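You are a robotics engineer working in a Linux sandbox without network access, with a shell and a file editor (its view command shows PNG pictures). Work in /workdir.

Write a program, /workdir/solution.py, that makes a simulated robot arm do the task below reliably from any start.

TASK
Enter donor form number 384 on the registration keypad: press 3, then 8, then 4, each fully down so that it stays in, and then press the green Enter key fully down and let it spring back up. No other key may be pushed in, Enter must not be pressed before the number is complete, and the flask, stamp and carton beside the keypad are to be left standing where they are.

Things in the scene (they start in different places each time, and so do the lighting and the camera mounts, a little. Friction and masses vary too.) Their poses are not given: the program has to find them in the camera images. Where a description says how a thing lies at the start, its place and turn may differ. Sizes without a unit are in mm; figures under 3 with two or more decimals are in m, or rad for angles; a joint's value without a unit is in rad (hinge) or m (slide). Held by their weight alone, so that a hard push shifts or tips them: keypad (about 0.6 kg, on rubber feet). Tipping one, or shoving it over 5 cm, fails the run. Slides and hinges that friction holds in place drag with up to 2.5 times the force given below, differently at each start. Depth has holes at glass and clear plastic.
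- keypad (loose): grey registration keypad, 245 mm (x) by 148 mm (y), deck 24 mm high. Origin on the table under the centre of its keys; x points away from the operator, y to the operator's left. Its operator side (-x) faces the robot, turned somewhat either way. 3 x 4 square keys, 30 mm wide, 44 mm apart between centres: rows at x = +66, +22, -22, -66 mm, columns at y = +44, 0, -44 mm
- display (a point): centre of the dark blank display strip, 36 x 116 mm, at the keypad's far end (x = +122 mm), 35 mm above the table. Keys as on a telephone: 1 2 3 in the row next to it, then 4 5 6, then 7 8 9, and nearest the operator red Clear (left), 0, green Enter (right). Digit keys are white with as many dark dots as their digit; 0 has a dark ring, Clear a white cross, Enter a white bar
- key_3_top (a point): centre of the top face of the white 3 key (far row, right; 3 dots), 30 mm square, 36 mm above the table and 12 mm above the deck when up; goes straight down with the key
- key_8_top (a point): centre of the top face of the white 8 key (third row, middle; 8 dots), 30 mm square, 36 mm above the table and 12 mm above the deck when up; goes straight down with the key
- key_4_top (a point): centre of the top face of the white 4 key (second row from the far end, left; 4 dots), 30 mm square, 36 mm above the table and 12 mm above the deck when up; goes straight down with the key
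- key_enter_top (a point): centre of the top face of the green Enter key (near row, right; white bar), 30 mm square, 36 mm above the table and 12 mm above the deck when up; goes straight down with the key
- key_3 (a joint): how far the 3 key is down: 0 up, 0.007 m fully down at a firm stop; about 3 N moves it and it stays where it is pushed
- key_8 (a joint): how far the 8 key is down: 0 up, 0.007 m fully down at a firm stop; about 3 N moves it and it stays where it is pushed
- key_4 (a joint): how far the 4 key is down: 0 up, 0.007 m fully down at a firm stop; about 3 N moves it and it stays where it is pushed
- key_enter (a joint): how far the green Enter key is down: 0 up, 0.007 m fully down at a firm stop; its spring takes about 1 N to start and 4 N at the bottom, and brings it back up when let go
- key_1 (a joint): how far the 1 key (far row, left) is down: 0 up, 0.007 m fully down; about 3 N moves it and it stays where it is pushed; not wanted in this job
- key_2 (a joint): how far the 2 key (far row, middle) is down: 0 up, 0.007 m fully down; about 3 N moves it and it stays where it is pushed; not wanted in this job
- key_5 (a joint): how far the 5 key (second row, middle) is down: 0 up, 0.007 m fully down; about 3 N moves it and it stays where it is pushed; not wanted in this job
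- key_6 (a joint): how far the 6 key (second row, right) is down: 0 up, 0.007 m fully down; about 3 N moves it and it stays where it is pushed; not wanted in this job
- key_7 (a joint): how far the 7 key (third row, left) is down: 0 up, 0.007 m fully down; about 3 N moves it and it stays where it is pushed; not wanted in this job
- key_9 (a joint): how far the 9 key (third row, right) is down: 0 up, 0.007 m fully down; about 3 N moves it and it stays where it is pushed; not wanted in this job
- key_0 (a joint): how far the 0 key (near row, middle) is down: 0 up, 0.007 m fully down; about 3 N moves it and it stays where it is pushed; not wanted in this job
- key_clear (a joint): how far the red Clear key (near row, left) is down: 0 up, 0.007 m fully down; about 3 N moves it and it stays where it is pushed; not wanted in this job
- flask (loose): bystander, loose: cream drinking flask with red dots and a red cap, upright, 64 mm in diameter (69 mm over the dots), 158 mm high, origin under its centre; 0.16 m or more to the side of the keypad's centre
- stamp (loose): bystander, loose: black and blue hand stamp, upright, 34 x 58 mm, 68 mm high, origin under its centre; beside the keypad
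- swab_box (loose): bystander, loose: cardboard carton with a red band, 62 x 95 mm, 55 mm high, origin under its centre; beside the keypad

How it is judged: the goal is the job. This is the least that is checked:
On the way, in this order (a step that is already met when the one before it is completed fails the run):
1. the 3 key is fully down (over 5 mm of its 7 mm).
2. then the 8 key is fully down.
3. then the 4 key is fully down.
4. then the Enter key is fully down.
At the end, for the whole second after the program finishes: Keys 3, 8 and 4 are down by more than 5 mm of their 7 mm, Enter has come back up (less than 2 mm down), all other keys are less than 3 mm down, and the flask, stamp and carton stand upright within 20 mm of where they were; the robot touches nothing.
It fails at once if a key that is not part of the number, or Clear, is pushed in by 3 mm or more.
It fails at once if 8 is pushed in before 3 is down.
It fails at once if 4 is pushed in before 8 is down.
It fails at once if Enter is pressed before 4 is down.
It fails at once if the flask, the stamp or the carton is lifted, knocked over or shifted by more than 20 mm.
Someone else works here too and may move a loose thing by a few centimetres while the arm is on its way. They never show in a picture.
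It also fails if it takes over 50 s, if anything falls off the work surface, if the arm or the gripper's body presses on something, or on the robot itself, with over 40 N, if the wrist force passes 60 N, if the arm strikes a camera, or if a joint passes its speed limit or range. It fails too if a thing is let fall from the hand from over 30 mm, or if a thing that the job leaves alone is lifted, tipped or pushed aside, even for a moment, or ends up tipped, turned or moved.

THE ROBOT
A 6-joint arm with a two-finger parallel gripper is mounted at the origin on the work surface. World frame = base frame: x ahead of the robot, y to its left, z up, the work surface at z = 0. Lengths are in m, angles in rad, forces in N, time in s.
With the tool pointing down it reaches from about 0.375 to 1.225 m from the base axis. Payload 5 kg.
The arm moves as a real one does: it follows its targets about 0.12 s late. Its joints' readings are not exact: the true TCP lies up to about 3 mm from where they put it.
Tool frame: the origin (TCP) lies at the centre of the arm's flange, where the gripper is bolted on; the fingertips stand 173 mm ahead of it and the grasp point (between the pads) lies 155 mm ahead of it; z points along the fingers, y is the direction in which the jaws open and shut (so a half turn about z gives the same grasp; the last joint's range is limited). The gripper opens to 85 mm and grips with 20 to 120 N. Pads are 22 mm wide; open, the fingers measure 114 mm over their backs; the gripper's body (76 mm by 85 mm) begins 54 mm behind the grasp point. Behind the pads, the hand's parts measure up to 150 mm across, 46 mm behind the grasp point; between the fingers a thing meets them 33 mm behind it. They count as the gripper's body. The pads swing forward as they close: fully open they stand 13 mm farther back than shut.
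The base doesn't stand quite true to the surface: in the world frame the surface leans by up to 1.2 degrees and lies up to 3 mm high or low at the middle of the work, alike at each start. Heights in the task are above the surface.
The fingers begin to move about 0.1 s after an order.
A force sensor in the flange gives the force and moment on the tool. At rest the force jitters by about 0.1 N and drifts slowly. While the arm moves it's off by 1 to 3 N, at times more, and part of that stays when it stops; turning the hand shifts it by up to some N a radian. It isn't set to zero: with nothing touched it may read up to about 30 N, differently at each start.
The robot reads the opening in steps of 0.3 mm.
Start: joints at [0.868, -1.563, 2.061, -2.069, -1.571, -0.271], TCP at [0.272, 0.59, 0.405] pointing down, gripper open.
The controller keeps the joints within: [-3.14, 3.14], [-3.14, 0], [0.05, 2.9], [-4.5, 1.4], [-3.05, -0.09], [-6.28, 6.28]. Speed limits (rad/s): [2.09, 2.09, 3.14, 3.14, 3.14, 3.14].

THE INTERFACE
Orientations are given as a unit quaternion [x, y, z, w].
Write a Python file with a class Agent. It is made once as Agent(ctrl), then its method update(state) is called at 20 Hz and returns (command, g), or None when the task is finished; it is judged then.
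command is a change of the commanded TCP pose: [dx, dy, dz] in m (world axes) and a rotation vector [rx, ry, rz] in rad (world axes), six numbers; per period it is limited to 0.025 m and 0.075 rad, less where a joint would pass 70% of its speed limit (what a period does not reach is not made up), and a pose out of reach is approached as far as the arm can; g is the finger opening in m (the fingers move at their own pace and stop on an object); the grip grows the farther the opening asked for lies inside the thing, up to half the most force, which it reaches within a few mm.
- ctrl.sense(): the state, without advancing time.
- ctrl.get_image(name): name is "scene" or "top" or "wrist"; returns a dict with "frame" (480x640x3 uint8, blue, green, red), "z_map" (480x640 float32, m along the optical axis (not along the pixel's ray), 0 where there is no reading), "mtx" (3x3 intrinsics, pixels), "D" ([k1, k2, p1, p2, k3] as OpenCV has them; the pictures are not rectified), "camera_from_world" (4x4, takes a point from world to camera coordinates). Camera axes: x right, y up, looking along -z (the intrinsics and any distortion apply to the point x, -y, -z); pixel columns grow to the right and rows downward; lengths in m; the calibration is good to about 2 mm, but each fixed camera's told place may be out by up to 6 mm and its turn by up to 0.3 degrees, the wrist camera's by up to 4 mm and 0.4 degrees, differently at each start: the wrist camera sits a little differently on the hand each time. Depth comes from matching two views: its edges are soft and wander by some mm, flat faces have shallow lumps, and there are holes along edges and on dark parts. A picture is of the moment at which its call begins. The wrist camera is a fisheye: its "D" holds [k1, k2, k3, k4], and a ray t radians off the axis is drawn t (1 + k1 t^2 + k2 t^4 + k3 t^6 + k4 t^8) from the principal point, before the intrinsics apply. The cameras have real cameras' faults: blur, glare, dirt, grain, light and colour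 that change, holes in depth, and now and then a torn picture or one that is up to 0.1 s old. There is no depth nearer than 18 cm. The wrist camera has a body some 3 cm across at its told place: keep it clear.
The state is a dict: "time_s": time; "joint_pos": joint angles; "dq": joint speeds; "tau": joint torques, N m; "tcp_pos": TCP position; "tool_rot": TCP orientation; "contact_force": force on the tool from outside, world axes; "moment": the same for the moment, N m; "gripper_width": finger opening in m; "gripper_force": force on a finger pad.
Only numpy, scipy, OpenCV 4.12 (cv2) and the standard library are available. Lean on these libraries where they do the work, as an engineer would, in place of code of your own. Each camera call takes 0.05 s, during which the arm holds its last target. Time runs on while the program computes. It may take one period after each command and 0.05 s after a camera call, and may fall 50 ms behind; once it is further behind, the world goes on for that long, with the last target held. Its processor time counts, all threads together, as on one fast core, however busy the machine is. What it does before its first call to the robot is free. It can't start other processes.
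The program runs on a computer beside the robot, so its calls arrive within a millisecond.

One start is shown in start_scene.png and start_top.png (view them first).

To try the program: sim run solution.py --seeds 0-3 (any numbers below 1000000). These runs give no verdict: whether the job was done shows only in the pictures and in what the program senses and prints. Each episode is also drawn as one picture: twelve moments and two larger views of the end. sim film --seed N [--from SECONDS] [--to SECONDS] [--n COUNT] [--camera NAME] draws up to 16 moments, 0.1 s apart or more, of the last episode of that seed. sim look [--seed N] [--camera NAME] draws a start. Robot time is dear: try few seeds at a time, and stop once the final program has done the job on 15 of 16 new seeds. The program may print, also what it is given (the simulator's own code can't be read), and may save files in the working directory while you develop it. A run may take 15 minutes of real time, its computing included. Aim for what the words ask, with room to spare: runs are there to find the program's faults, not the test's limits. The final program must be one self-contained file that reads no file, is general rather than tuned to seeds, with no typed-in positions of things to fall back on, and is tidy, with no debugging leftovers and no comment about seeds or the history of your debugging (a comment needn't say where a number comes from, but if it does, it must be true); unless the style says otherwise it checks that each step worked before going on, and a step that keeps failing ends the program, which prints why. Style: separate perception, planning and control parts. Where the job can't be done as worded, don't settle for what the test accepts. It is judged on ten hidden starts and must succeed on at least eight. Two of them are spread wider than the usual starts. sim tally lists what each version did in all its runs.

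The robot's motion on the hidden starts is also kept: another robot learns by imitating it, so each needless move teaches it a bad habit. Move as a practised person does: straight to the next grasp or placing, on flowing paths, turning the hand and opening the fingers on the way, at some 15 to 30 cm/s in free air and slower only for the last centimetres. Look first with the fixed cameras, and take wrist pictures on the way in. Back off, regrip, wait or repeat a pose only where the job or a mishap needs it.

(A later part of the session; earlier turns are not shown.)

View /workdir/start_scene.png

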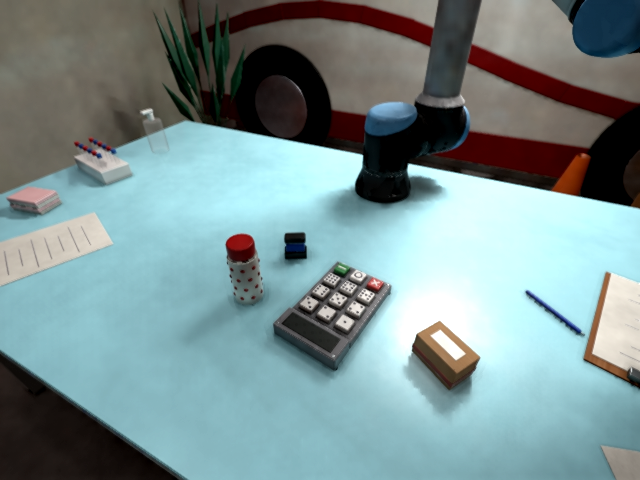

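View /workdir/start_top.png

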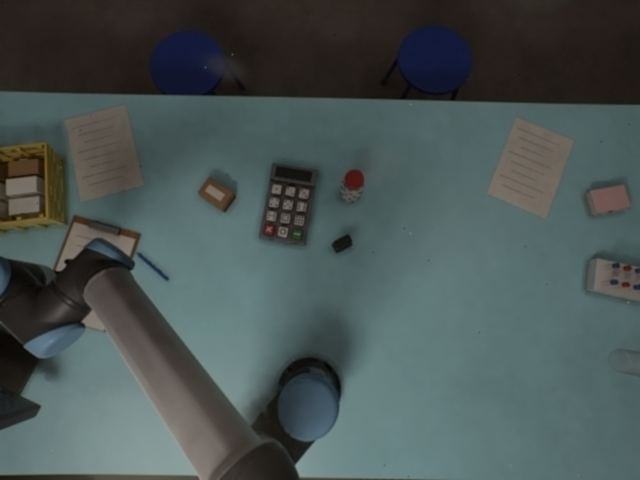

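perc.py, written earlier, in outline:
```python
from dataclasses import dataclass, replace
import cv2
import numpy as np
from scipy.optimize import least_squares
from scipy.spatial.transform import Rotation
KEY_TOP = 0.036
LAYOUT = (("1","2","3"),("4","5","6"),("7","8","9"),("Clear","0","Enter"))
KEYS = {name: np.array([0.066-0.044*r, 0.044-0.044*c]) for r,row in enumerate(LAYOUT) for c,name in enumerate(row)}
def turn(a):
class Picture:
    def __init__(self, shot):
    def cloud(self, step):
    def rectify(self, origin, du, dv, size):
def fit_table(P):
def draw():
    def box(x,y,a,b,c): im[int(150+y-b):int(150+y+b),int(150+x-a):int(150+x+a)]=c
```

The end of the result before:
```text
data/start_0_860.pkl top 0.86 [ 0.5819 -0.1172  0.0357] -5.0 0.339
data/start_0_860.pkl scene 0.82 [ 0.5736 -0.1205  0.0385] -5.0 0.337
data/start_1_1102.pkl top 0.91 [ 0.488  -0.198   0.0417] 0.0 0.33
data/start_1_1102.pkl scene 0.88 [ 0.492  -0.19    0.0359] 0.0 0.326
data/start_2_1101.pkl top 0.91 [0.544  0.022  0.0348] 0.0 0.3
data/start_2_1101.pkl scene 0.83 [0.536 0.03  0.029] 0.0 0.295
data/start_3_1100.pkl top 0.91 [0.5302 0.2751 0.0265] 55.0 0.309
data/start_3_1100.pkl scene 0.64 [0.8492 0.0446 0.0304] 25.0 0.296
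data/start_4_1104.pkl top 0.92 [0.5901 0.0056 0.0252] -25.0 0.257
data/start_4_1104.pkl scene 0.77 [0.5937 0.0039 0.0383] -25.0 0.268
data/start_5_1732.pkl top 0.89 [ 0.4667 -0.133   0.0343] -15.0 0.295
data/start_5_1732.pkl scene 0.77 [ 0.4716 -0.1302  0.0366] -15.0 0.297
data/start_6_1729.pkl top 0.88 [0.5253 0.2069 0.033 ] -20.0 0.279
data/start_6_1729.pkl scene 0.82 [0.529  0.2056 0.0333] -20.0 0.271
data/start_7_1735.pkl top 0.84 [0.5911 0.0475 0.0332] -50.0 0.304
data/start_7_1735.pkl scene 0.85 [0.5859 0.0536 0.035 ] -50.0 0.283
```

```bash
cd /workdir; sim run exp.py --seeds 0-2; cat > v3.py <<'E'
import pickle,glob,cv2,numpy as np
np.set_printoptions(precision=4,suppress=True,linewidth=200)
rows=[]
for f in sorted(glob.glob('data/exp_*')):
    d,log,ims=pickle.load(open(f,'rb'))
    w=[i for i in ims if i[0]=='wrist'];s=[i for i in ims if i[0]=='scene']
    rows.append(np.hstack([w[6][2]['frame'],w[12][2]['frame'],w[16][2]['frame'],s[16][2]['frame']]))
    print(f)
    for st,p in log[-52:]: print(round(st['time_s'],2),round(p[2]*1e3-173,1),round(st['tcp_pos'][2]*1e3-173,2),st['contact_force'].round(1),round(st['gripper_width'],4))
cv2.imwrite('a.png',np.vstack(rows))
E
python3 v3.py
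```

View /workdir/a.png

```text
seed 0: stopped at 11.97 s: the program stopped with an error, or used up its computing time (11.97 s, 0.53 s of it while the program computed)
  peaks (forces smoothed over 0.04 s; joint_speed as a share of its limit): {'wrist_N': 34.14, 'joint_speed': 0.4}
  printed:
    Traceback (most recent call last):
      File "/workdir/exp.py", line 45, in update
        s.st=st;s.log.append((st,s.p.copy()));return next(s.g,None)
                                                     ~~~~^^^^^^^^^^
      File "/workdir/exp.py", line 43, in run
        pickle.dump((s.d,s.log,s.ims),open(f'/workdir/data/exp_{s.o[0]:.3f}_{s.o[1]:.3f}.pkl','wb'))
        ~~~~~~~~~~~^^^^^^^^^^^^^^^^^^^^^^^^^^^^^^^^^^^^^^^^^^^^^^^^^^^^^^^^^^^^^^^^^^^^^^^^^^^^^^^^^
    OSError: [Errno 27] File too large
    wrist (0.7440556883811951, array([ 0.57757102, -0.12086289,  0.03577909]), np.float64(-0.08726646259971647)) top [ 0.58190442 -0.11722674  0.03571458] -0.08726646259971647
seed 1: stopped at 11.88 s: the program stopped with an error, or used up its computing time (11.88 s, 0.53 s of it while the program computed)
  peaks (forces smoothed over 0.04 s; joint_speed as a share of its limit): {'wrist_N': 32.96, 'joint_speed': 0.32}
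  printed:
    Traceback (most recent call last):
      File "/workdir/exp.py", line 45, in update
        s.st=st;s.log.append((st,s.p.copy()));return next(s.g,None)
                                                     ~~~~^^^^^^^^^^
      File "/workdir/exp.py", line 43, in run
        pickle.dump((s.d,s.log,s.ims),open(f'/workdir/data/exp_{s.o[0]:.3f}_{s.o[1]:.3f}.pkl','wb'))
        ~~~~~~~~~~~^^^^^^^^^^^^^^^^^^^^^^^^^^^^^^^^^^^^^^^^^^^^^^^^^^^^^^^^^^^^^^^^^^^^^^^^^^^^^^^^^
    OSError: [Errno 27] File too large
    wrist (0.7252649664878845, array([0.53456029, 0.26525764, 0.02655744]), np.float64(1.0471975511965976)) top [0.5302129  0.27510084 0.02643641] 0.9599310885968813
seed 2: stopped at 12.12 s: the program stopped with an error, or used up its computing time (12.12 s, 0.57 s of it while the program computed)
  peaks (forces smoothed over 0.04 s; joint_speed as a share of its limit): {'wrist_N': 34.94, 'joint_speed': 0.32}
  printed:
    Traceback (most recent call last):
      File "/workdir/exp.py", line 45, in update
        s.st=st;s.log.append((st,s.p.copy()));return next(s.g,None)
                                                     ~~~~^^^^^^^^^^
      File "/workdir/exp.py", line 43, in run
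        pickle.dump((s.d,s.log,s.ims),open(f'/workdir/data/exp_{s.o[0]:.3f}_{s.o[1]:.3f}.pkl','wb'))
        ~~~~~~~~~~~^^^^^^^^^^^^^^^^^^^^^^^^^^^^^^^^^^^^^^^^^^^^^^^^^^^^^^^^^^^^^^^^^^^^^^^^^^^^^^^^^
    OSError: [Errno 27] File too large
    wrist (0.7470658421516418, array([0.536     , 0.022     , 0.03457913]), np.float64(0.0)) top [0.544      0.022      0.03458984] 0.0
seed 0 drawn, picture: /workdir/pics/film_11_0.png
seed 1 drawn, picture: /workdir/pics/film_11_1.png
seed 2 drawn, picture: /workdir/pics/film_11_2.png
3 run
Traceback (most recent call last):
  File "/workdir/v3.py", line 5, in <module>
    d,log,ims=pickle.load(open(f,'rb'))
              ~~~~~~~~~~~^^^^^^^^^^^^^^
_pickle.UnpicklingError: pickle data was truncated
```

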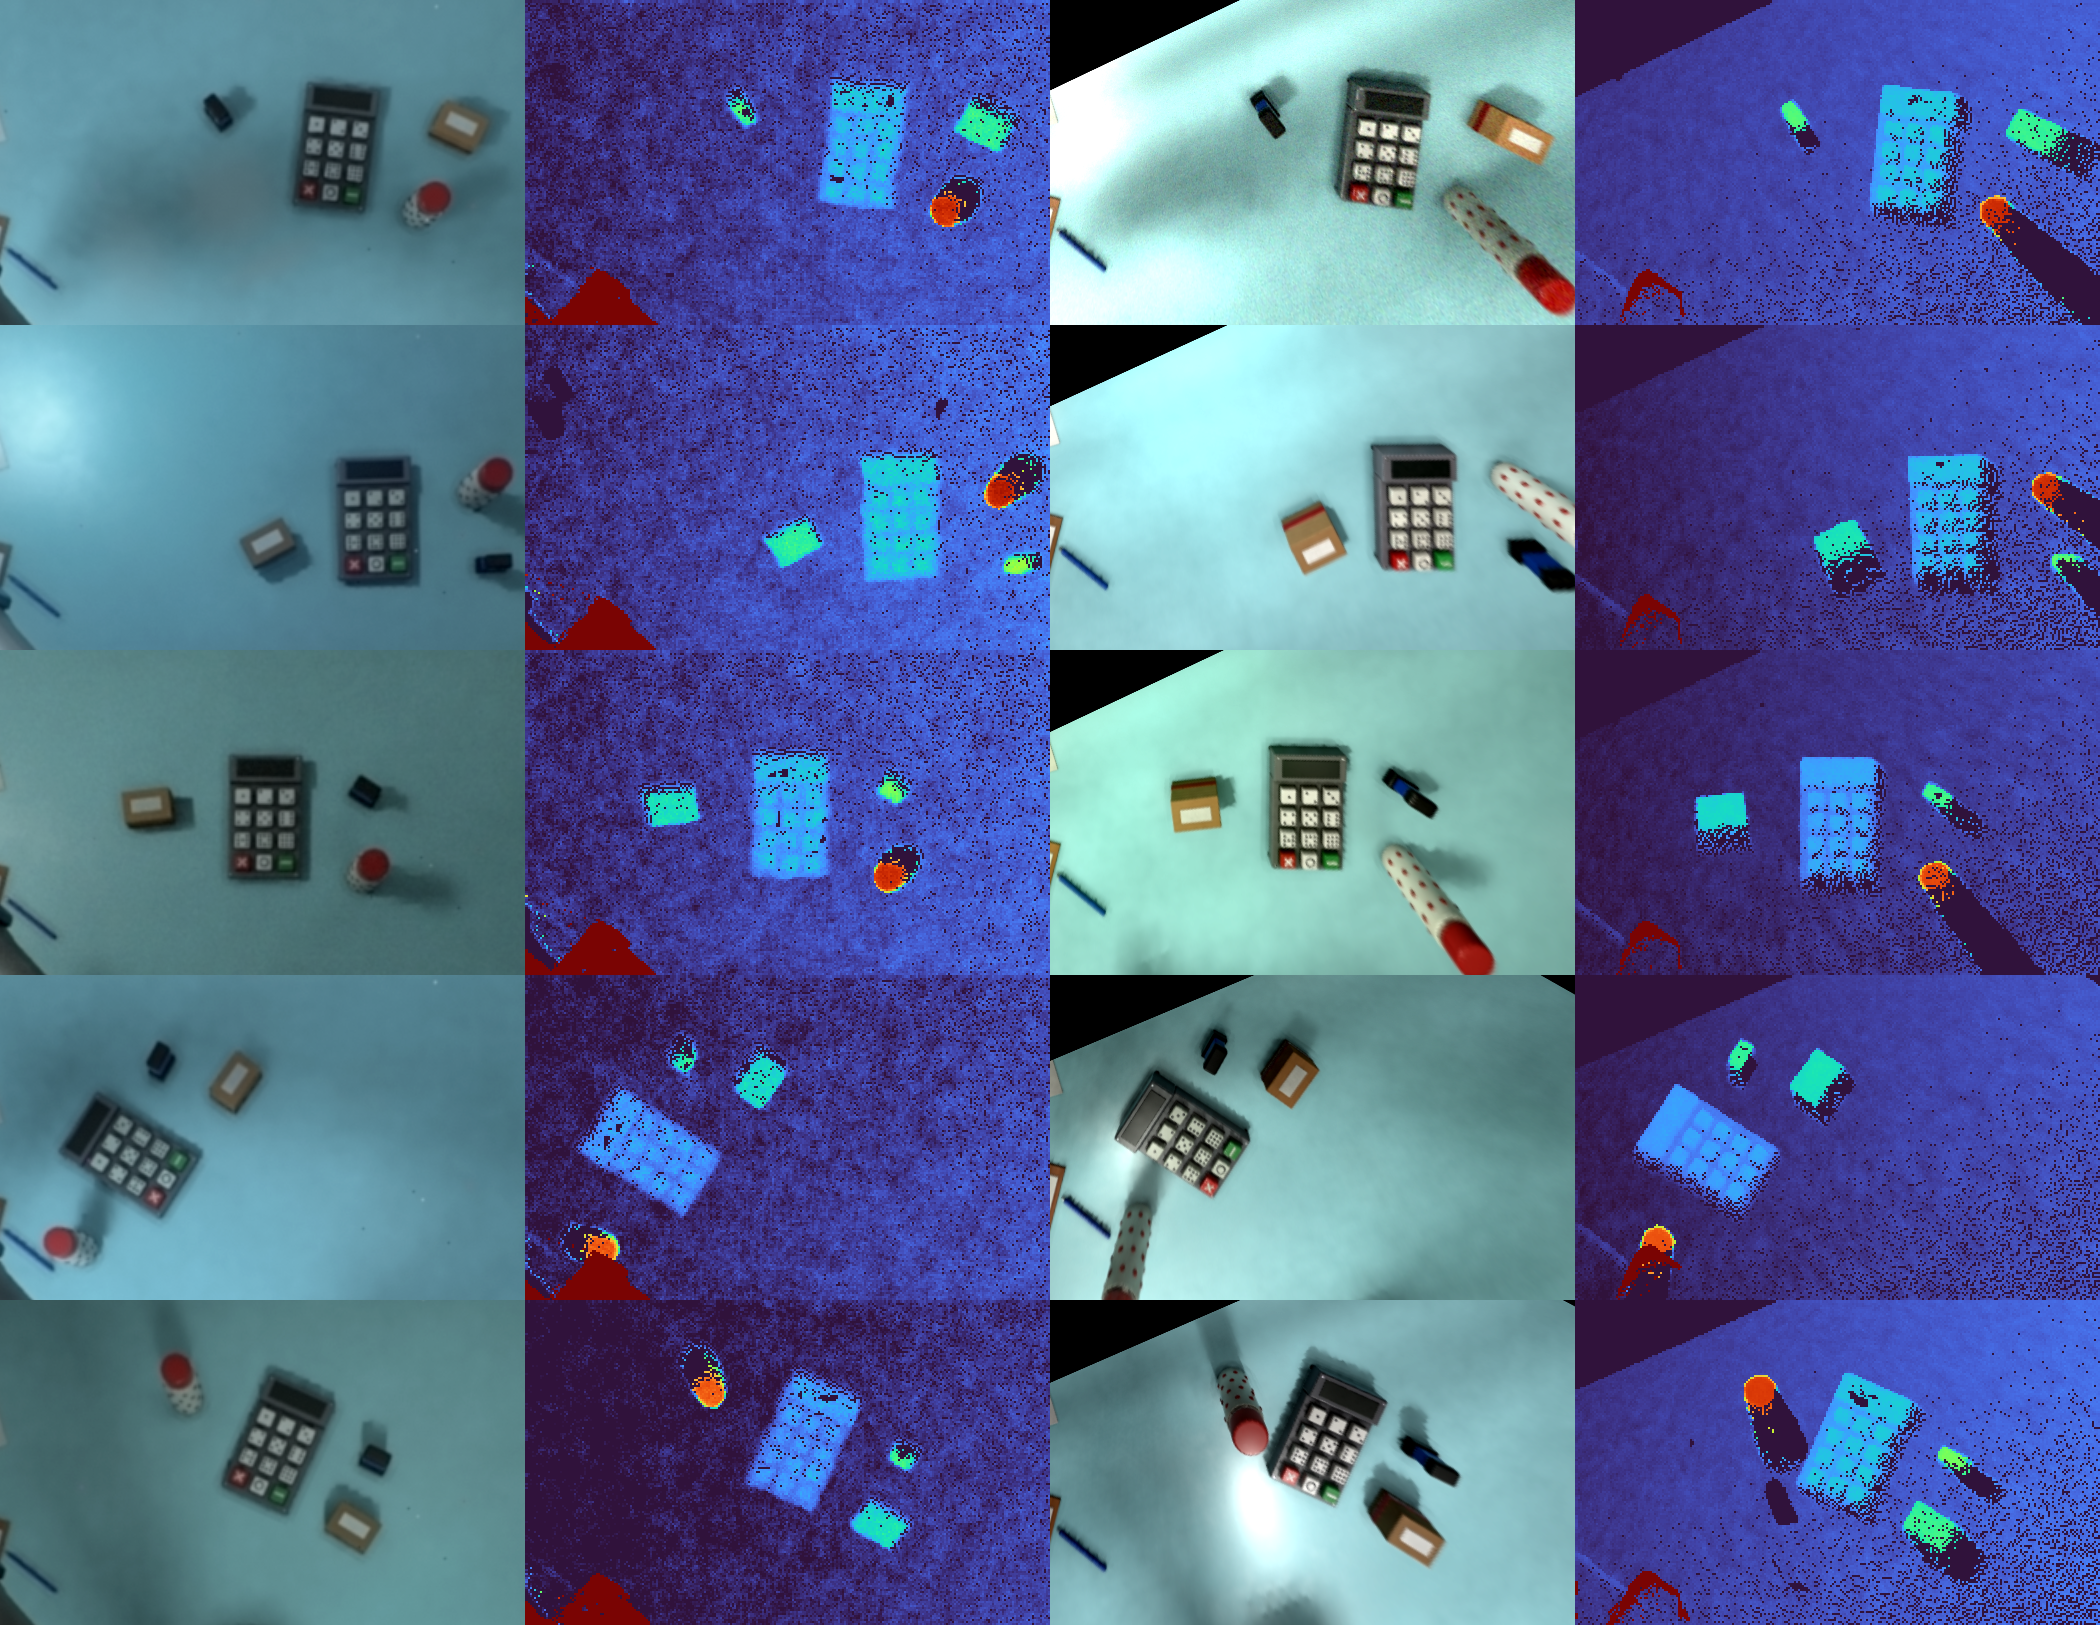

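```bash
cd /workdir; ls -la data/exp*; cat > salv.py <<'E'
import pickle,glob
for f in glob.glob('data/exp_*'):
    u=pickle._Unpickler(open(f,'rb'))
    try:u.load()
    except Exception as e:pass
    d,log,_=u.metastack[0][:3]
    ims=[x for x in u.metastack[1] if isinstance(x,tuple) and len(x)==3 and isinstance(x[0],str)]
    print(f,len(log),len(ims)); pickle.dump((d,log,ims),open(f,'wb'))
E
cp -r data data_bak; python3 salv.py; sed -i 's/w\[16\]/w[-1]/;s/s\[16\]/s[-1]/;s/w\[12\]/w[-3]/' v3.py; python3 v3.py
```

```text
-rw-r--r-- 1 agent agent 67108864 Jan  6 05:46 data/exp_0.530_0.275.pkl
-rw-r--r-- 1 agent agent 67108864 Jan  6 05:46 data/exp_0.544_0.022.pkl
-rw-r--r-- 1 agent agent 67108864 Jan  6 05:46 data/exp_0.582_-0.117.pkl
data/exp_0.544_0.022.pkl 191 29
data/exp_0.530_0.275.pkl 187 29
data/exp_0.582_-0.117.pkl 189 29
data/exp_0.530_0.275.pkl
9.13 32.9 34.1 [ 1.6 -1.4 -1.7] 0.0
9.18 32.4 33.61 [ 2.  -1.4 -1.7] 0.0
9.23 31.9 33.1 [ 1.9 -1.2 -1.6] 0.0
9.28 31.4 32.57 [ 1.8 -1.  -1.9] 0.0
9.33 30.9 32.11 [ 1.7 -1.1 -1.7] 0.0
9.38 30.4 31.57 [ 1.2 -1.3 -1.8] 0.0
9.43 29.9 31.08 [ 1.7 -1.2 -1.8] 0.0
9.48 29.4 30.58 [ 1.8 -1.2 -1.9] 0.0
9.53 28.9 30.1 [ 1.4 -1.2 -1.9] 0.0
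9.58 28.4 29.6 [ 1.5 -1.  -1.5] 0.0
9.63 27.9 29.08 [ 1.7 -1.2 -1.8] 0.0
9.68 27.4 28.58 [ 1.9 -1.3 -1.7] 0.0
9.73 26.9 28.08 [ 1.8 -1.2 -1.5] 0.0
9.78 26.4 27.57 [ 1.6 -1.5 -1.5] 0.0
9.83 25.9 27.08 [ 1.6 -1.4 -1.6] 0.0
9.88 25.4 26.63 [ 0.2 -1.8  2.3] 0.0
9.93 24.9 26.2 [-0.3 -1.7  2.1] 0.0
9.98 24.4 25.7 [-0.4 -1.9  1.9] 0.0
10.03 23.9 25.23 [-0.3 -2.2  2.1] 0.0
10.08 23.4 24.73 [ 0.1 -2.3  2.4] 0.0
10.13 22.9 24.2 [-0.2 -2.4  2.5] 0.0
10.18 22.4 23.71 [-0.1 -2.1  2.7] 0.0
10.23 21.9 23.21 [-0.2 -2.6  2.6] 0.0
10.28 21.4 22.73 [ 0.1 -2.8  2.2] 0.0
10.33 20.9 22.22 [-0.1 -2.7  2.1] 0.0
10.38 20.4 21.71 [-0.1 -2.8  2.4] 0.0
10.43 19.9 21.19 [-0.2 -2.7  2.8] 0.0
10.48 19.4 20.71 [ 0.  -2.8  2.6] 0.0
10.53 18.9 20.18 [-0.1 -2.8  2. ] 0.0
10.58 18.4 19.71 [-0.2 -2.8  2.5] 0.0
10.63 17.9 19.37 [-7.5 -4.8 17.7] 0.0
10.68 17.9 19.23 [-9.3 -4.9 24.9] 0.0
10.73 17.9 19.14 [-10.2  -4.9  27.7] 0.0
10.78 17.9 19.12 [-10.4  -4.6  28.3] 0.0
10.83 17.9 19.15 [-10.4  -5.1  28.4] 0.0
10.88 17.9 19.15 [-10.1  -5.1  28.6] 0.0
10.93 17.9 19.15 [-10.5  -5.2  28.4] 0.0
10.98 17.9 19.15 [-10.4  -5.   28.4] 0.0
11.03 17.9 19.12 [-10.3  -4.9  28.5] 0.0
11.18 21.9 19.2 [-8.7 -4.5 24.7] 0.0
11.23 25.9 19.95 [ 1.8 -1.2 -2.8] 0.0
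11.28 29.9 21.88 [ 1.7 -1.1 -3. ] 0.0
11.33 33.9 25.03 [ 1.6 -0.3 -2.7] 0.0
11.38 37.9 28.75 [ 1.9 -1.2 -2.3] 0.0
11.43 41.9 32.66 [ 1.1 -1.8 -3.4] 0.0
11.48 45.9 36.6 [ 1.7 -1.2 -3. ] 0.0
11.53 49.9 40.61 [ 1.7 -2.1 -2.7] 0.0
11.58 49.9 44.54 [ 1.3 -1.1 -2. ] 0.0
11.63 49.9 47.54 [ 1.2 -1.5 -1.7] 0.0
11.68 49.9 49.04 [ 1.4 -1.8 -2.5] 0.0
11.73 49.9 49.64 [ 1.8 -1.5 -2.8] 0.0
11.78 49.9 49.84 [ 1.8 -1.4 -3. ] 0.0
data/exp_0.544_0.022.pkl
9.37 39.1 40.23 [-0.1 -1.4 -7.4] 0.0
9.42 38.6 39.74 [-0.4 -1.6 -7.3] 0.0
9.47 38.1 39.24 [-0.  -1.6 -7.3] 0.0
9.52 37.6 38.73 [-0.3 -1.9 -7.3] 0.0
9.57 37.1 38.23 [-0.  -1.7 -7.2] 0.0
9.62 36.6 37.74 [-0.3 -1.7 -7.4] 0.0
9.67 36.1 37.22 [ 0.  -1.4 -7.1] 0.0
9.72 35.6 36.72 [ 0.3 -1.7 -6.9] 0.0
9.77 35.1 36.22 [ 0.1 -1.6 -7.3] 0.0
9.82 34.6 35.75 [-0.4 -1.6 -7.8] 0.0
9.87 34.1 35.23 [-0.2 -1.4 -7.4] 0.0
9.92 33.6 34.76 [-0.2 -2.  -7.6] 0.0
9.97 33.1 34.23 [-0.2 -1.9 -7.2] 0.0
10.02 32.6 33.72 [-0.3 -1.6 -7.3] 0.0
10.07 32.1 33.23 [-0.2 -1.8 -7.1] 0.0
10.12 31.6 32.73 [-0.  -1.9 -7. ] 0.0
10.17 31.1 32.31 [-1.7 -1.3 -3.9] 0.0
10.22 30.6 31.82 [-1.7 -1.5 -3.9] 0.0
10.27 30.1 31.33 [-1.6 -1.8 -4.1] 0.0
10.32 29.6 30.8 [-1.5 -1.6 -4.5] 0.0
10.37 29.1 30.33 [-1.9 -1.8 -3.9] 0.0
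10.42 28.6 29.84 [-2.1 -1.7 -3.8] 0.0
10.47 28.1 29.32 [-2.1 -1.8 -4.1] 0.0
10.52 27.6 28.84 [-1.8 -1.8 -4.2] 0.0
10.57 27.1 28.32 [-1.9 -2.  -4.2] 0.0
10.62 26.6 27.82 [-1.9 -2.  -4.1] 0.0
10.67 26.1 27.35 [-1.6 -1.8 -4.2] 0.0
10.72 25.6 26.82 [-1.6 -1.6 -4. ] 0.0
10.77 25.1 26.31 [-1.8 -2.3 -4. ] 0.0
10.82 24.6 25.82 [-1.8 -2.6 -3.8] 0.0
10.87 24.1 25.4 [-6.8 -1.4  7.5] 0.0
10.92 24.1 25.13 [-13.6   0.2  21.1] 0.0
10.97 24.1 25.05 [-13.2   1.3  23.9] 0.0
11.02 24.1 25.07 [-13.8   1.1  24.4] 0.0
11.07 24.1 25.07 [-13.8   1.1  24.6] 0.0
11.12 24.1 25.05 [-13.8   1.3  24.5] 0.0
11.17 24.1 25.04 [-13.8   1.2  24.6] 0.0
11.22 24.1 25.05 [-13.8   1.5  24.5] 0.0
11.27 24.1 25.06 [-13.6   1.   24.6] 0.0
11.42 28.1 25.1 [-11.8   1.   20.6] 0.0
11.47 32.1 25.91 [ 0.2 -1.9 -8.7] 0.0
11.52 36.1 27.96 [ 0.1 -1.6 -9.2] 0.0
11.57 40.1 31.2 [-0.  -1.7 -8.7] 0.0
11.62 44.1 34.87 [ 0.3 -1.2 -8.8] 0.0
11.67 48.1 38.79 [ 0.1 -1.5 -8.8] 0.0
11.72 52.1 42.75 [ 0.4 -1.  -7.8] 0.0
11.77 56.1 46.75 [ 0.  -1.1 -7.6] 0.0
11.82 56.1 50.7 [-0.  -1.9 -7. ] 0.0
11.87 56.1 53.65 [ 0.4 -1.9 -7.1] 0.0
11.92 56.1 55.13 [-0.1 -1.5 -7.3] 0.0
11.97 56.1 55.77 [-0.  -1.4 -7.6] 0.0
12.02 56.1 56.0 [-0.  -1.6 -8. ] 0.0
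data/exp_0.582_-0.117.pkl
9.22 41.2 42.36 [ 0.9  5.2 -8.8] 0.0
9.28 40.7 41.88 [ 1.2  5.6 -8.2] 0.0
9.32 40.2 41.37 [ 1.3  5.6 -8.6] 0.0
9.38 39.7 40.9 [ 1.5  5.6 -8.6] 0.0
9.43 39.2 40.37 [ 1.2  5.5 -8.5] 0.0
9.47 38.7 39.88 [ 1.4  5.3 -8.6] 0.0
9.53 38.2 39.37 [ 1.4  5.4 -9. ] 0.0
9.57 37.7 38.88 [ 1.3  5.4 -8.8] 0.0
9.62 37.2 38.35 [ 1.6  5.5 -8.4] 0.0
9.68 36.7 37.88 [ 1.2  4.9 -8.4] 0.0
9.72 36.2 37.38 [ 1.   5.2 -9.1] 0.0
9.78 35.7 36.85 [ 1.1  5.2 -8.6] 0.0
9.82 35.2 36.38 [ 1.5  5.3 -8.7] 0.0
9.88 34.7 35.87 [ 1.1  5.5 -8.6] 0.0
9.93 34.2 35.41 [ 1.5  5.4 -8.6] 0.0
9.97 33.7 34.94 [-0.6  6.  -5.5] 0.0
10.03 33.2 34.48 [-0.4  6.2 -6.3] 0.0
10.07 32.7 33.96 [-0.4  6.1 -5.6] 0.0
10.12 32.2 33.46 [-0.1  6.3 -5.9] 0.0
10.18 31.7 32.97 [-0.1  6.  -5.6] 0.0
10.22 31.2 32.47 [-0.6  5.9 -5.6] 0.0
10.28 30.7 31.97 [-0.4  5.2 -5.7] 0.0
10.32 30.2 31.47 [-0.2  5.6 -5.6] 0.0
10.38 29.7 30.99 [-0.3  5.4 -5.6] 0.0
10.43 29.2 30.47 [-0.1  5.5 -5.6] 0.0
10.47 28.7 29.99 [-0.2  5.4 -5.7] 0.0
10.53 28.2 29.48 [-0.5  5.3 -5.7] 0.0
10.57 27.7 28.94 [-0.7  5.2 -5.5] 0.0
10.62 27.2 28.48 [-0.4  5.1 -5.5] 0.0
10.68 26.7 27.99 [-2.7  6.   2.1] 0.0
10.72 26.2 27.76 [-7.1  8.7 13.1] 0.0
10.78 26.2 27.63 [-8.9 10.2 19.6] 0.0
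10.82 26.2 27.56 [-9.6 10.7 22.5] 0.0
10.88 26.2 27.55 [-9.7 11.2 23.3] 0.0
10.93 26.2 27.53 [-9.8 11.2 23.1] 0.0
10.97 26.2 27.52 [-9.7 11.  23.2] 0.0
11.03 26.2 27.54 [-9.9 11.4 23.3] 0.0
11.07 26.2 27.55 [-10.   11.3  23.1] 0.0
11.12 26.2 27.55 [-9.8 11.2 23.1] 0.0
11.28 30.2 27.6 [-8.6 10.6 19.4] 0.0
11.32 34.2 28.36 [ 0.9  5.1 -9.7] 0.0
11.38 38.2 30.22 [  1.    5.  -10.1] 0.0
11.43 42.2 33.32 [  1.4   4.6 -11. ] 0.0
11.47 46.2 37.04 [  1.4   5.4 -11.1] 0.0
11.53 50.2 40.93 [  1.    5.3 -10.2] 0.0
11.57 54.2 44.89 [ 1.4  5.4 -9.5] 0.0
11.62 58.2 48.9 [ 0.8  5.  -9. ] 0.0
11.68 58.2 52.84 [ 1.   4.7 -8.5] 0.0
11.72 58.2 55.81 [ 1.5  5.  -8. ] 0.0
11.78 58.2 57.32 [ 1.3  5.3 -8.8] 0.0
11.82 58.2 57.92 [ 1.2  5.5 -9.2] 0.0
11.88 58.2 58.14 [ 1.2  5.3 -9.7] 0.0
```

View /workdir/a.png

```bash
cd /workdir; rm -rf data_bak; cat > v4.py <<'E'
from perc import *
import pickle,glob
np.set_printoptions(precision=4,suppress=True,linewidth=200)
rows=[]
for f in sorted(glob.glob('data/exp_*')):
    d,log,ims=pickle.load(open(f,'rb'))
    p=Picture(d['top']);tab=fit_table(p.cloud(4)[0]);_,o,yaw=coarse(p,tab)
    R=turn(yaw);ax=np.r_[R,[tab[:2]@R]]*.0005
    w=[i for i in ims if i[0]=='wrist']
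    rows.append(np.hstack([Picture(w[k][2]).rectify(o-ax@[240,200],ax[:,0],ax[:,1],(560,400)) for k in(7,9,12,14)]))
    st=w[-1][1];Rt=Rotation.from_quat(st['tool_rot']).as_matrix();print(Rt.T@(Picture(w[-1][2]).eye-st['tcp_pos']))
    for st,p in log[22:45]: print(round(st['time_s'],2),st['dq'].round(2),st['contact_force'].round(1),round(st['gripper_width'],4))
cv2.imwrite('b.png',np.vstack(rows))
E
python3 v4.py
```

View /workdir/b.png

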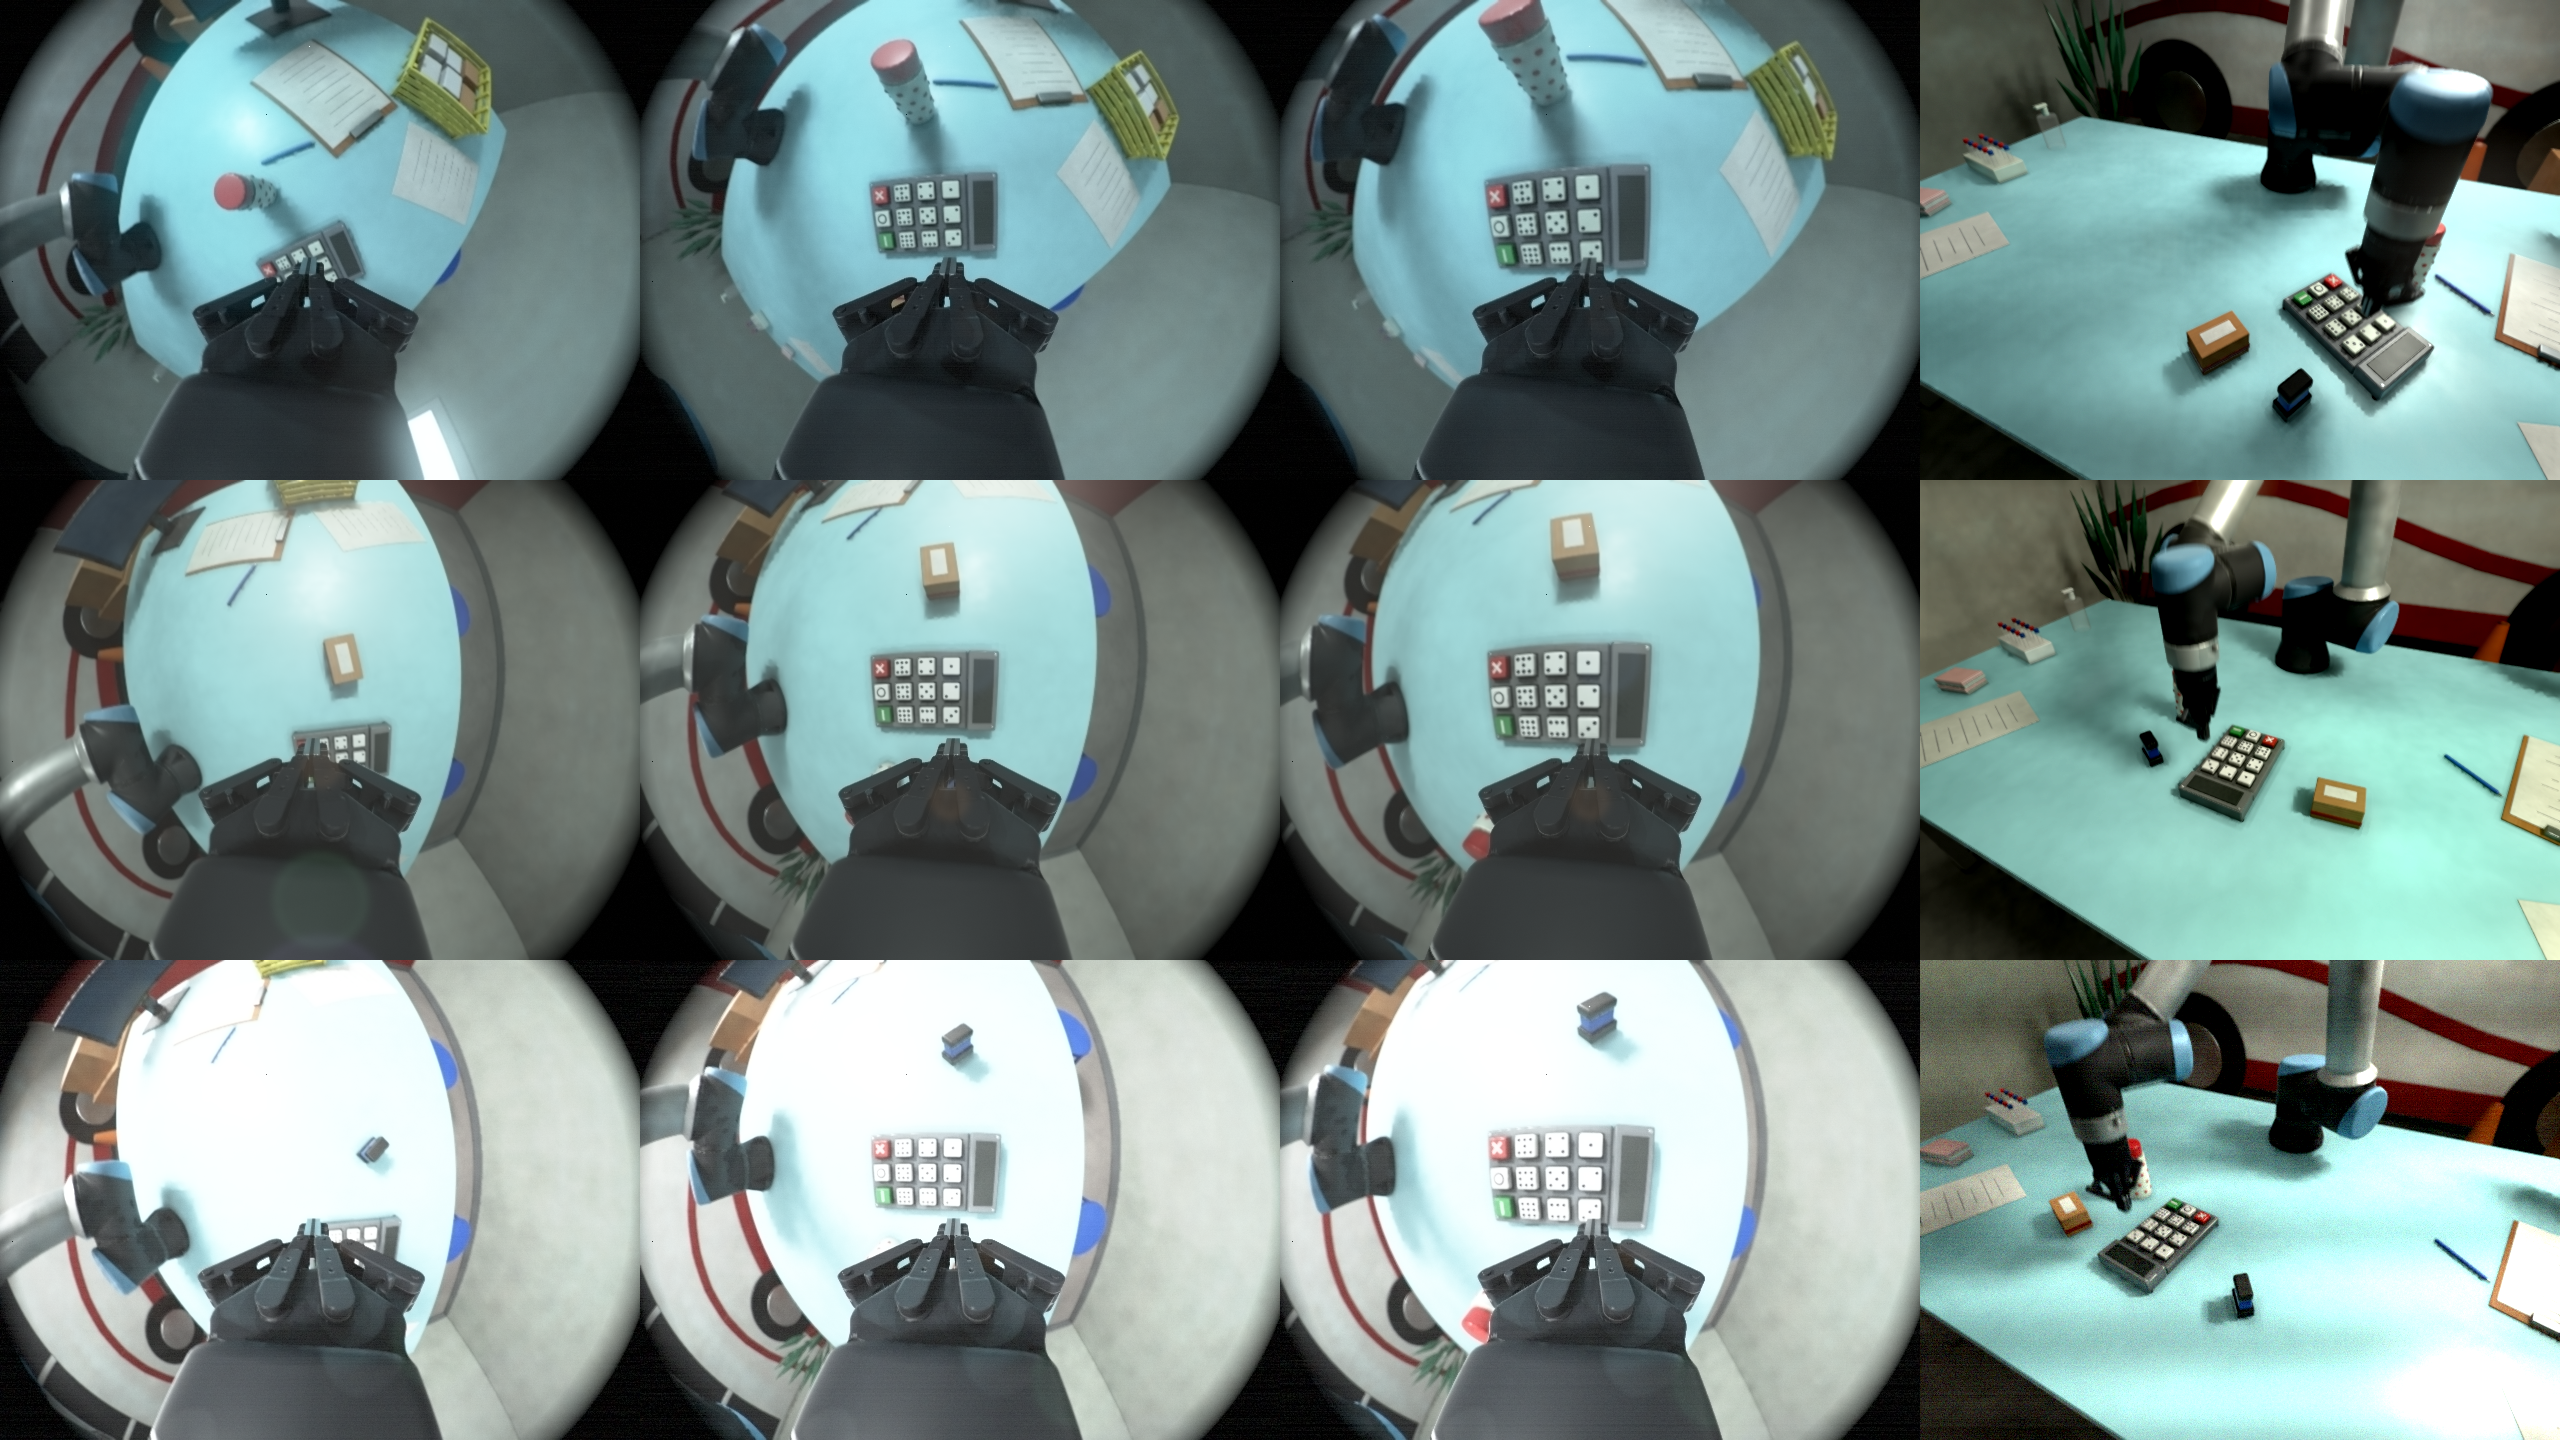

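```text
[0.0684 0.0087 0.0303]
1.73 [-0.31 -0.03  0.04 -0.02 -0.   -0.89] [-0.1 -4.  -2.4] 0.0
1.77 [-0.32 -0.02  0.04 -0.02 -0.   -0.93] [ 0.1 -3.3 -2.4] 0.0
1.93 [-0.11 -0.01  0.01 -0.01  0.   -0.33] [ 1.2 -3.3 -1.9] 0.0
1.98 [-0.2  -0.01  0.02 -0.02  0.   -0.61] [-0.  -2.2 -1.9] 0.0
2.02 [-0.27 -0.    0.02 -0.02 -0.   -0.82] [ 0.3 -3.  -2.6] 0.0
2.08 [-0.31  0.    0.02 -0.02 -0.   -0.92] [ 1.9 -2.9 -2.3] 0.0
2.12 [-0.33  0.01  0.02 -0.02  0.   -0.98] [ 0.7 -1.9 -2.1] 0.0
2.17 [-0.34  0.01  0.01 -0.02 -0.   -1.01] [ 3.2 -1.7 -2.5] 0.0
2.33 [-0.11  0.    0.   -0.01  0.   -0.35] [ 1.1 -2.6 -2. ] 0.0
2.38 [-0.2   0.02 -0.   -0.02  0.   -0.63] [ 0.3 -1.5 -1.4] 0.0
2.42 [-0.27  0.03 -0.01 -0.02 -0.   -0.84] [ 0.7 -3.  -2.2] 0.0
2.48 [-0.31  0.04 -0.02 -0.02  0.   -0.94] [ 1.4 -2.8 -2.7] 0.0
2.52 [-0.32  0.05 -0.02 -0.02 -0.   -0.98] [ 1.  -1.6 -1.1] 0.0
2.58 [-0.33  0.05 -0.03 -0.02  0.   -1.  ] [ 1.8 -1.3 -2.7] 0.0
2.73 [-0.11  0.02 -0.01 -0.01  0.   -0.34] [ 1.2 -2.9 -2.1] 0.0
2.77 [-0.19  0.04 -0.02 -0.02 -0.   -0.6 ] [-0.2 -1.4 -1.1] 0.0
2.83 [-0.25  0.06 -0.04 -0.02 -0.   -0.79] [ 0.8 -2.1 -1.5] 0.0
2.88 [-0.28  0.07 -0.05 -0.02 -0.   -0.87] [ 1.2 -1.1 -2.5] 0.0
2.92 [-0.29  0.08 -0.05 -0.02 -0.   -0.9 ] [ 0.9 -2.4 -1.7] 0.0
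2.98 [-0.29  0.08 -0.06 -0.02 -0.   -0.9 ] [ 0.4 -2.2 -2.7] 0.0
3.12 [-0.09  0.02 -0.02 -0.01  0.01 -0.3 ] [ 1.3 -1.8 -1.8] 0.0
3.17 [-0.15  0.05 -0.04 -0.01  0.   -0.52] [ 0.7 -1.4 -2.2] 0.0
3.23 [-0.2   0.07 -0.05 -0.02  0.   -0.68] [ 2.1 -1.1 -3.2] 0.0
[0.0684 0.0087 0.0303]
1.74 [-0.55 -0.19  0.18  0.01  0.   -0.73] [-1.  -1.9 -8. ] 0.0
1.79 [-0.59 -0.19  0.18  0.01  0.   -0.77] [-0.8 -1.3 -8.4] 0.0
1.94 [-0.21 -0.07  0.06  0.01  0.01 -0.28] [-2.3 -0.  -8. ] 0.0
1.99 [-0.38 -0.1   0.09  0.01  0.   -0.51] [-3.   1.6 -8.3] 0.0
2.04 [-0.52 -0.12  0.11  0.01 -0.   -0.7 ] [-1.2 -0.4 -7.3] 0.0
2.09 [-0.6  -0.13  0.12  0.01 -0.   -0.79] [-0.1 -0.5 -8. ] 0.0
2.14 [-0.65 -0.12  0.11  0.01 -0.   -0.85] [-0.8 -1.2 -7.5] 0.0
2.19 [-0.67 -0.1   0.1  -0.   -0.   -0.87] [-0.6  0.1 -7.7] 0.0
2.34 [-0.23 -0.03  0.03 -0.    0.01 -0.3 ] [-1.1 -0.  -7.7] 0.0
2.39 [-0.41 -0.03  0.04 -0.01  0.   -0.55] [-2.7  1.4 -7.6] 0.0
2.44 [-0.54 -0.02  0.04 -0.01 -0.01 -0.73] [-2.4 -0.2 -7.8] 0.0
2.49 [-0.61 -0.01  0.03 -0.02 -0.   -0.81] [-1.4 -0.7 -7.7] 0.0
2.54 [-0.64  0.01  0.02 -0.03 -0.   -0.84] [-0.4 -1.2 -7. ] 0.0
2.59 [-0.64  0.03  0.   -0.03 -0.   -0.85] [-0.1 -0.8 -7.3] 0.0
2.74 [-0.22  0.01 -0.   -0.01  0.01 -0.28] [-0.6  0.6 -8.5] 0.0
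2.79 [-0.36  0.05 -0.02 -0.03 -0.   -0.5 ] [-1.8  0.9 -9.6] 0.0
2.84 [-0.48  0.08 -0.04 -0.04  0.   -0.65] [-1.2  0.  -9. ] 0.0
2.89 [-0.53  0.1  -0.06 -0.04  0.   -0.71] [-2.1  0.1 -8.3] 0.0
2.94 [-0.54  0.13 -0.07 -0.05  0.   -0.73] [-0.5 -0.7 -7.9] 0.0
2.99 [-0.53  0.14 -0.09 -0.05 -0.   -0.72] [ 0.4 -2.1 -7.3] 0.0
3.14 [-0.17  0.05 -0.03 -0.02  0.   -0.23] [-0.8 -0.9 -7.5] 0.0
3.19 [-0.28  0.1  -0.07 -0.03  0.   -0.4 ] [-2.   0.4 -7.7] 0.0
3.24 [-0.36  0.14 -0.1  -0.05  0.   -0.51] [-0.6 -1.4 -8.2] 0.0
[0.0684 0.0087 0.0303]
1.73 [-0.7  -0.24  0.21  0.03  0.   -0.84] [ 2.6  7.6 -9.6] 0.0
1.77 [-0.74 -0.23  0.2   0.03 -0.   -0.89] [ 1.4  7.7 -9.6] 0.0
1.93 [-0.27 -0.07  0.06  0.01  0.01 -0.32] [ 2.2  7.9 -9.2] 0.0
1.98 [-0.48 -0.11  0.09  0.02  0.   -0.59] [ 0.5  8.1 -8.9] 0.0
2.02 [-0.66 -0.13  0.11  0.02 -0.   -0.8 ] [ 2.1  8.1 -9.7] 0.0
2.08 [-0.76 -0.13  0.11  0.01 -0.   -0.91] [ 1.6  6.8 -9.4] 0.0
2.12 [-0.81 -0.11  0.1   0.01  0.   -0.97] [ 0.7  6.8 -8.7] 0.0
2.17 [-0.84 -0.08  0.08  0.    0.   -0.99] [ 0.3  6.3 -9. ] 0.0
2.33 [-0.29 -0.02  0.02 -0.    0.01 -0.34] [ 1.1  8.2 -8.7] 0.0
2.38 [-0.49  0.    0.01 -0.02  0.   -0.61] [-0.9  8.6 -9. ] 0.0
2.42 [-0.66  0.03 -0.   -0.03  0.   -0.81] [  0.9   8.  -10. ] 0.0
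2.48 [-0.74  0.06 -0.02 -0.04 -0.   -0.89] [ 0.5  7.3 -9.3] 0.0
2.52 [-0.76  0.09 -0.04 -0.05  0.   -0.92] [-0.   5.8 -9.1] 0.0
2.58 [-0.76  0.13 -0.06 -0.06  0.   -0.92] [ 0.8  5.7 -8.5] 0.0
2.73 [-0.25  0.05 -0.03 -0.02  0.01 -0.3 ] [  1.3   7.9 -10.2] 0.0
2.77 [-0.41  0.12 -0.07 -0.05  0.   -0.52] [  0.8   9.4 -10.6] 0.0
2.83 [-0.54  0.18 -0.12 -0.07 -0.   -0.68] [ 0.4  8.3 -8.8] 0.0
2.88 [-0.59  0.22 -0.15 -0.07 -0.   -0.73] [ 1.7  5.9 -9.2] 0.0
2.92 [-0.59  0.26 -0.17 -0.08  0.   -0.74] [ 3.1  5.7 -9.3] 0.0
2.98 [-0.58  0.27 -0.19 -0.08  0.   -0.72] [ 2.   5.5 -8.9] 0.0
3.12 [-0.18  0.09 -0.06 -0.02  0.01 -0.23] [ 0.9  7.2 -9.4] 0.0
3.17 [-0.29  0.17 -0.13 -0.04  0.   -0.39] [-0.4  8.2 -9.9] 0.0
3.23 [-0.37  0.24 -0.19 -0.06  0.   -0.5 ] [ 0.6  5.8 -8.6] 0.0
```

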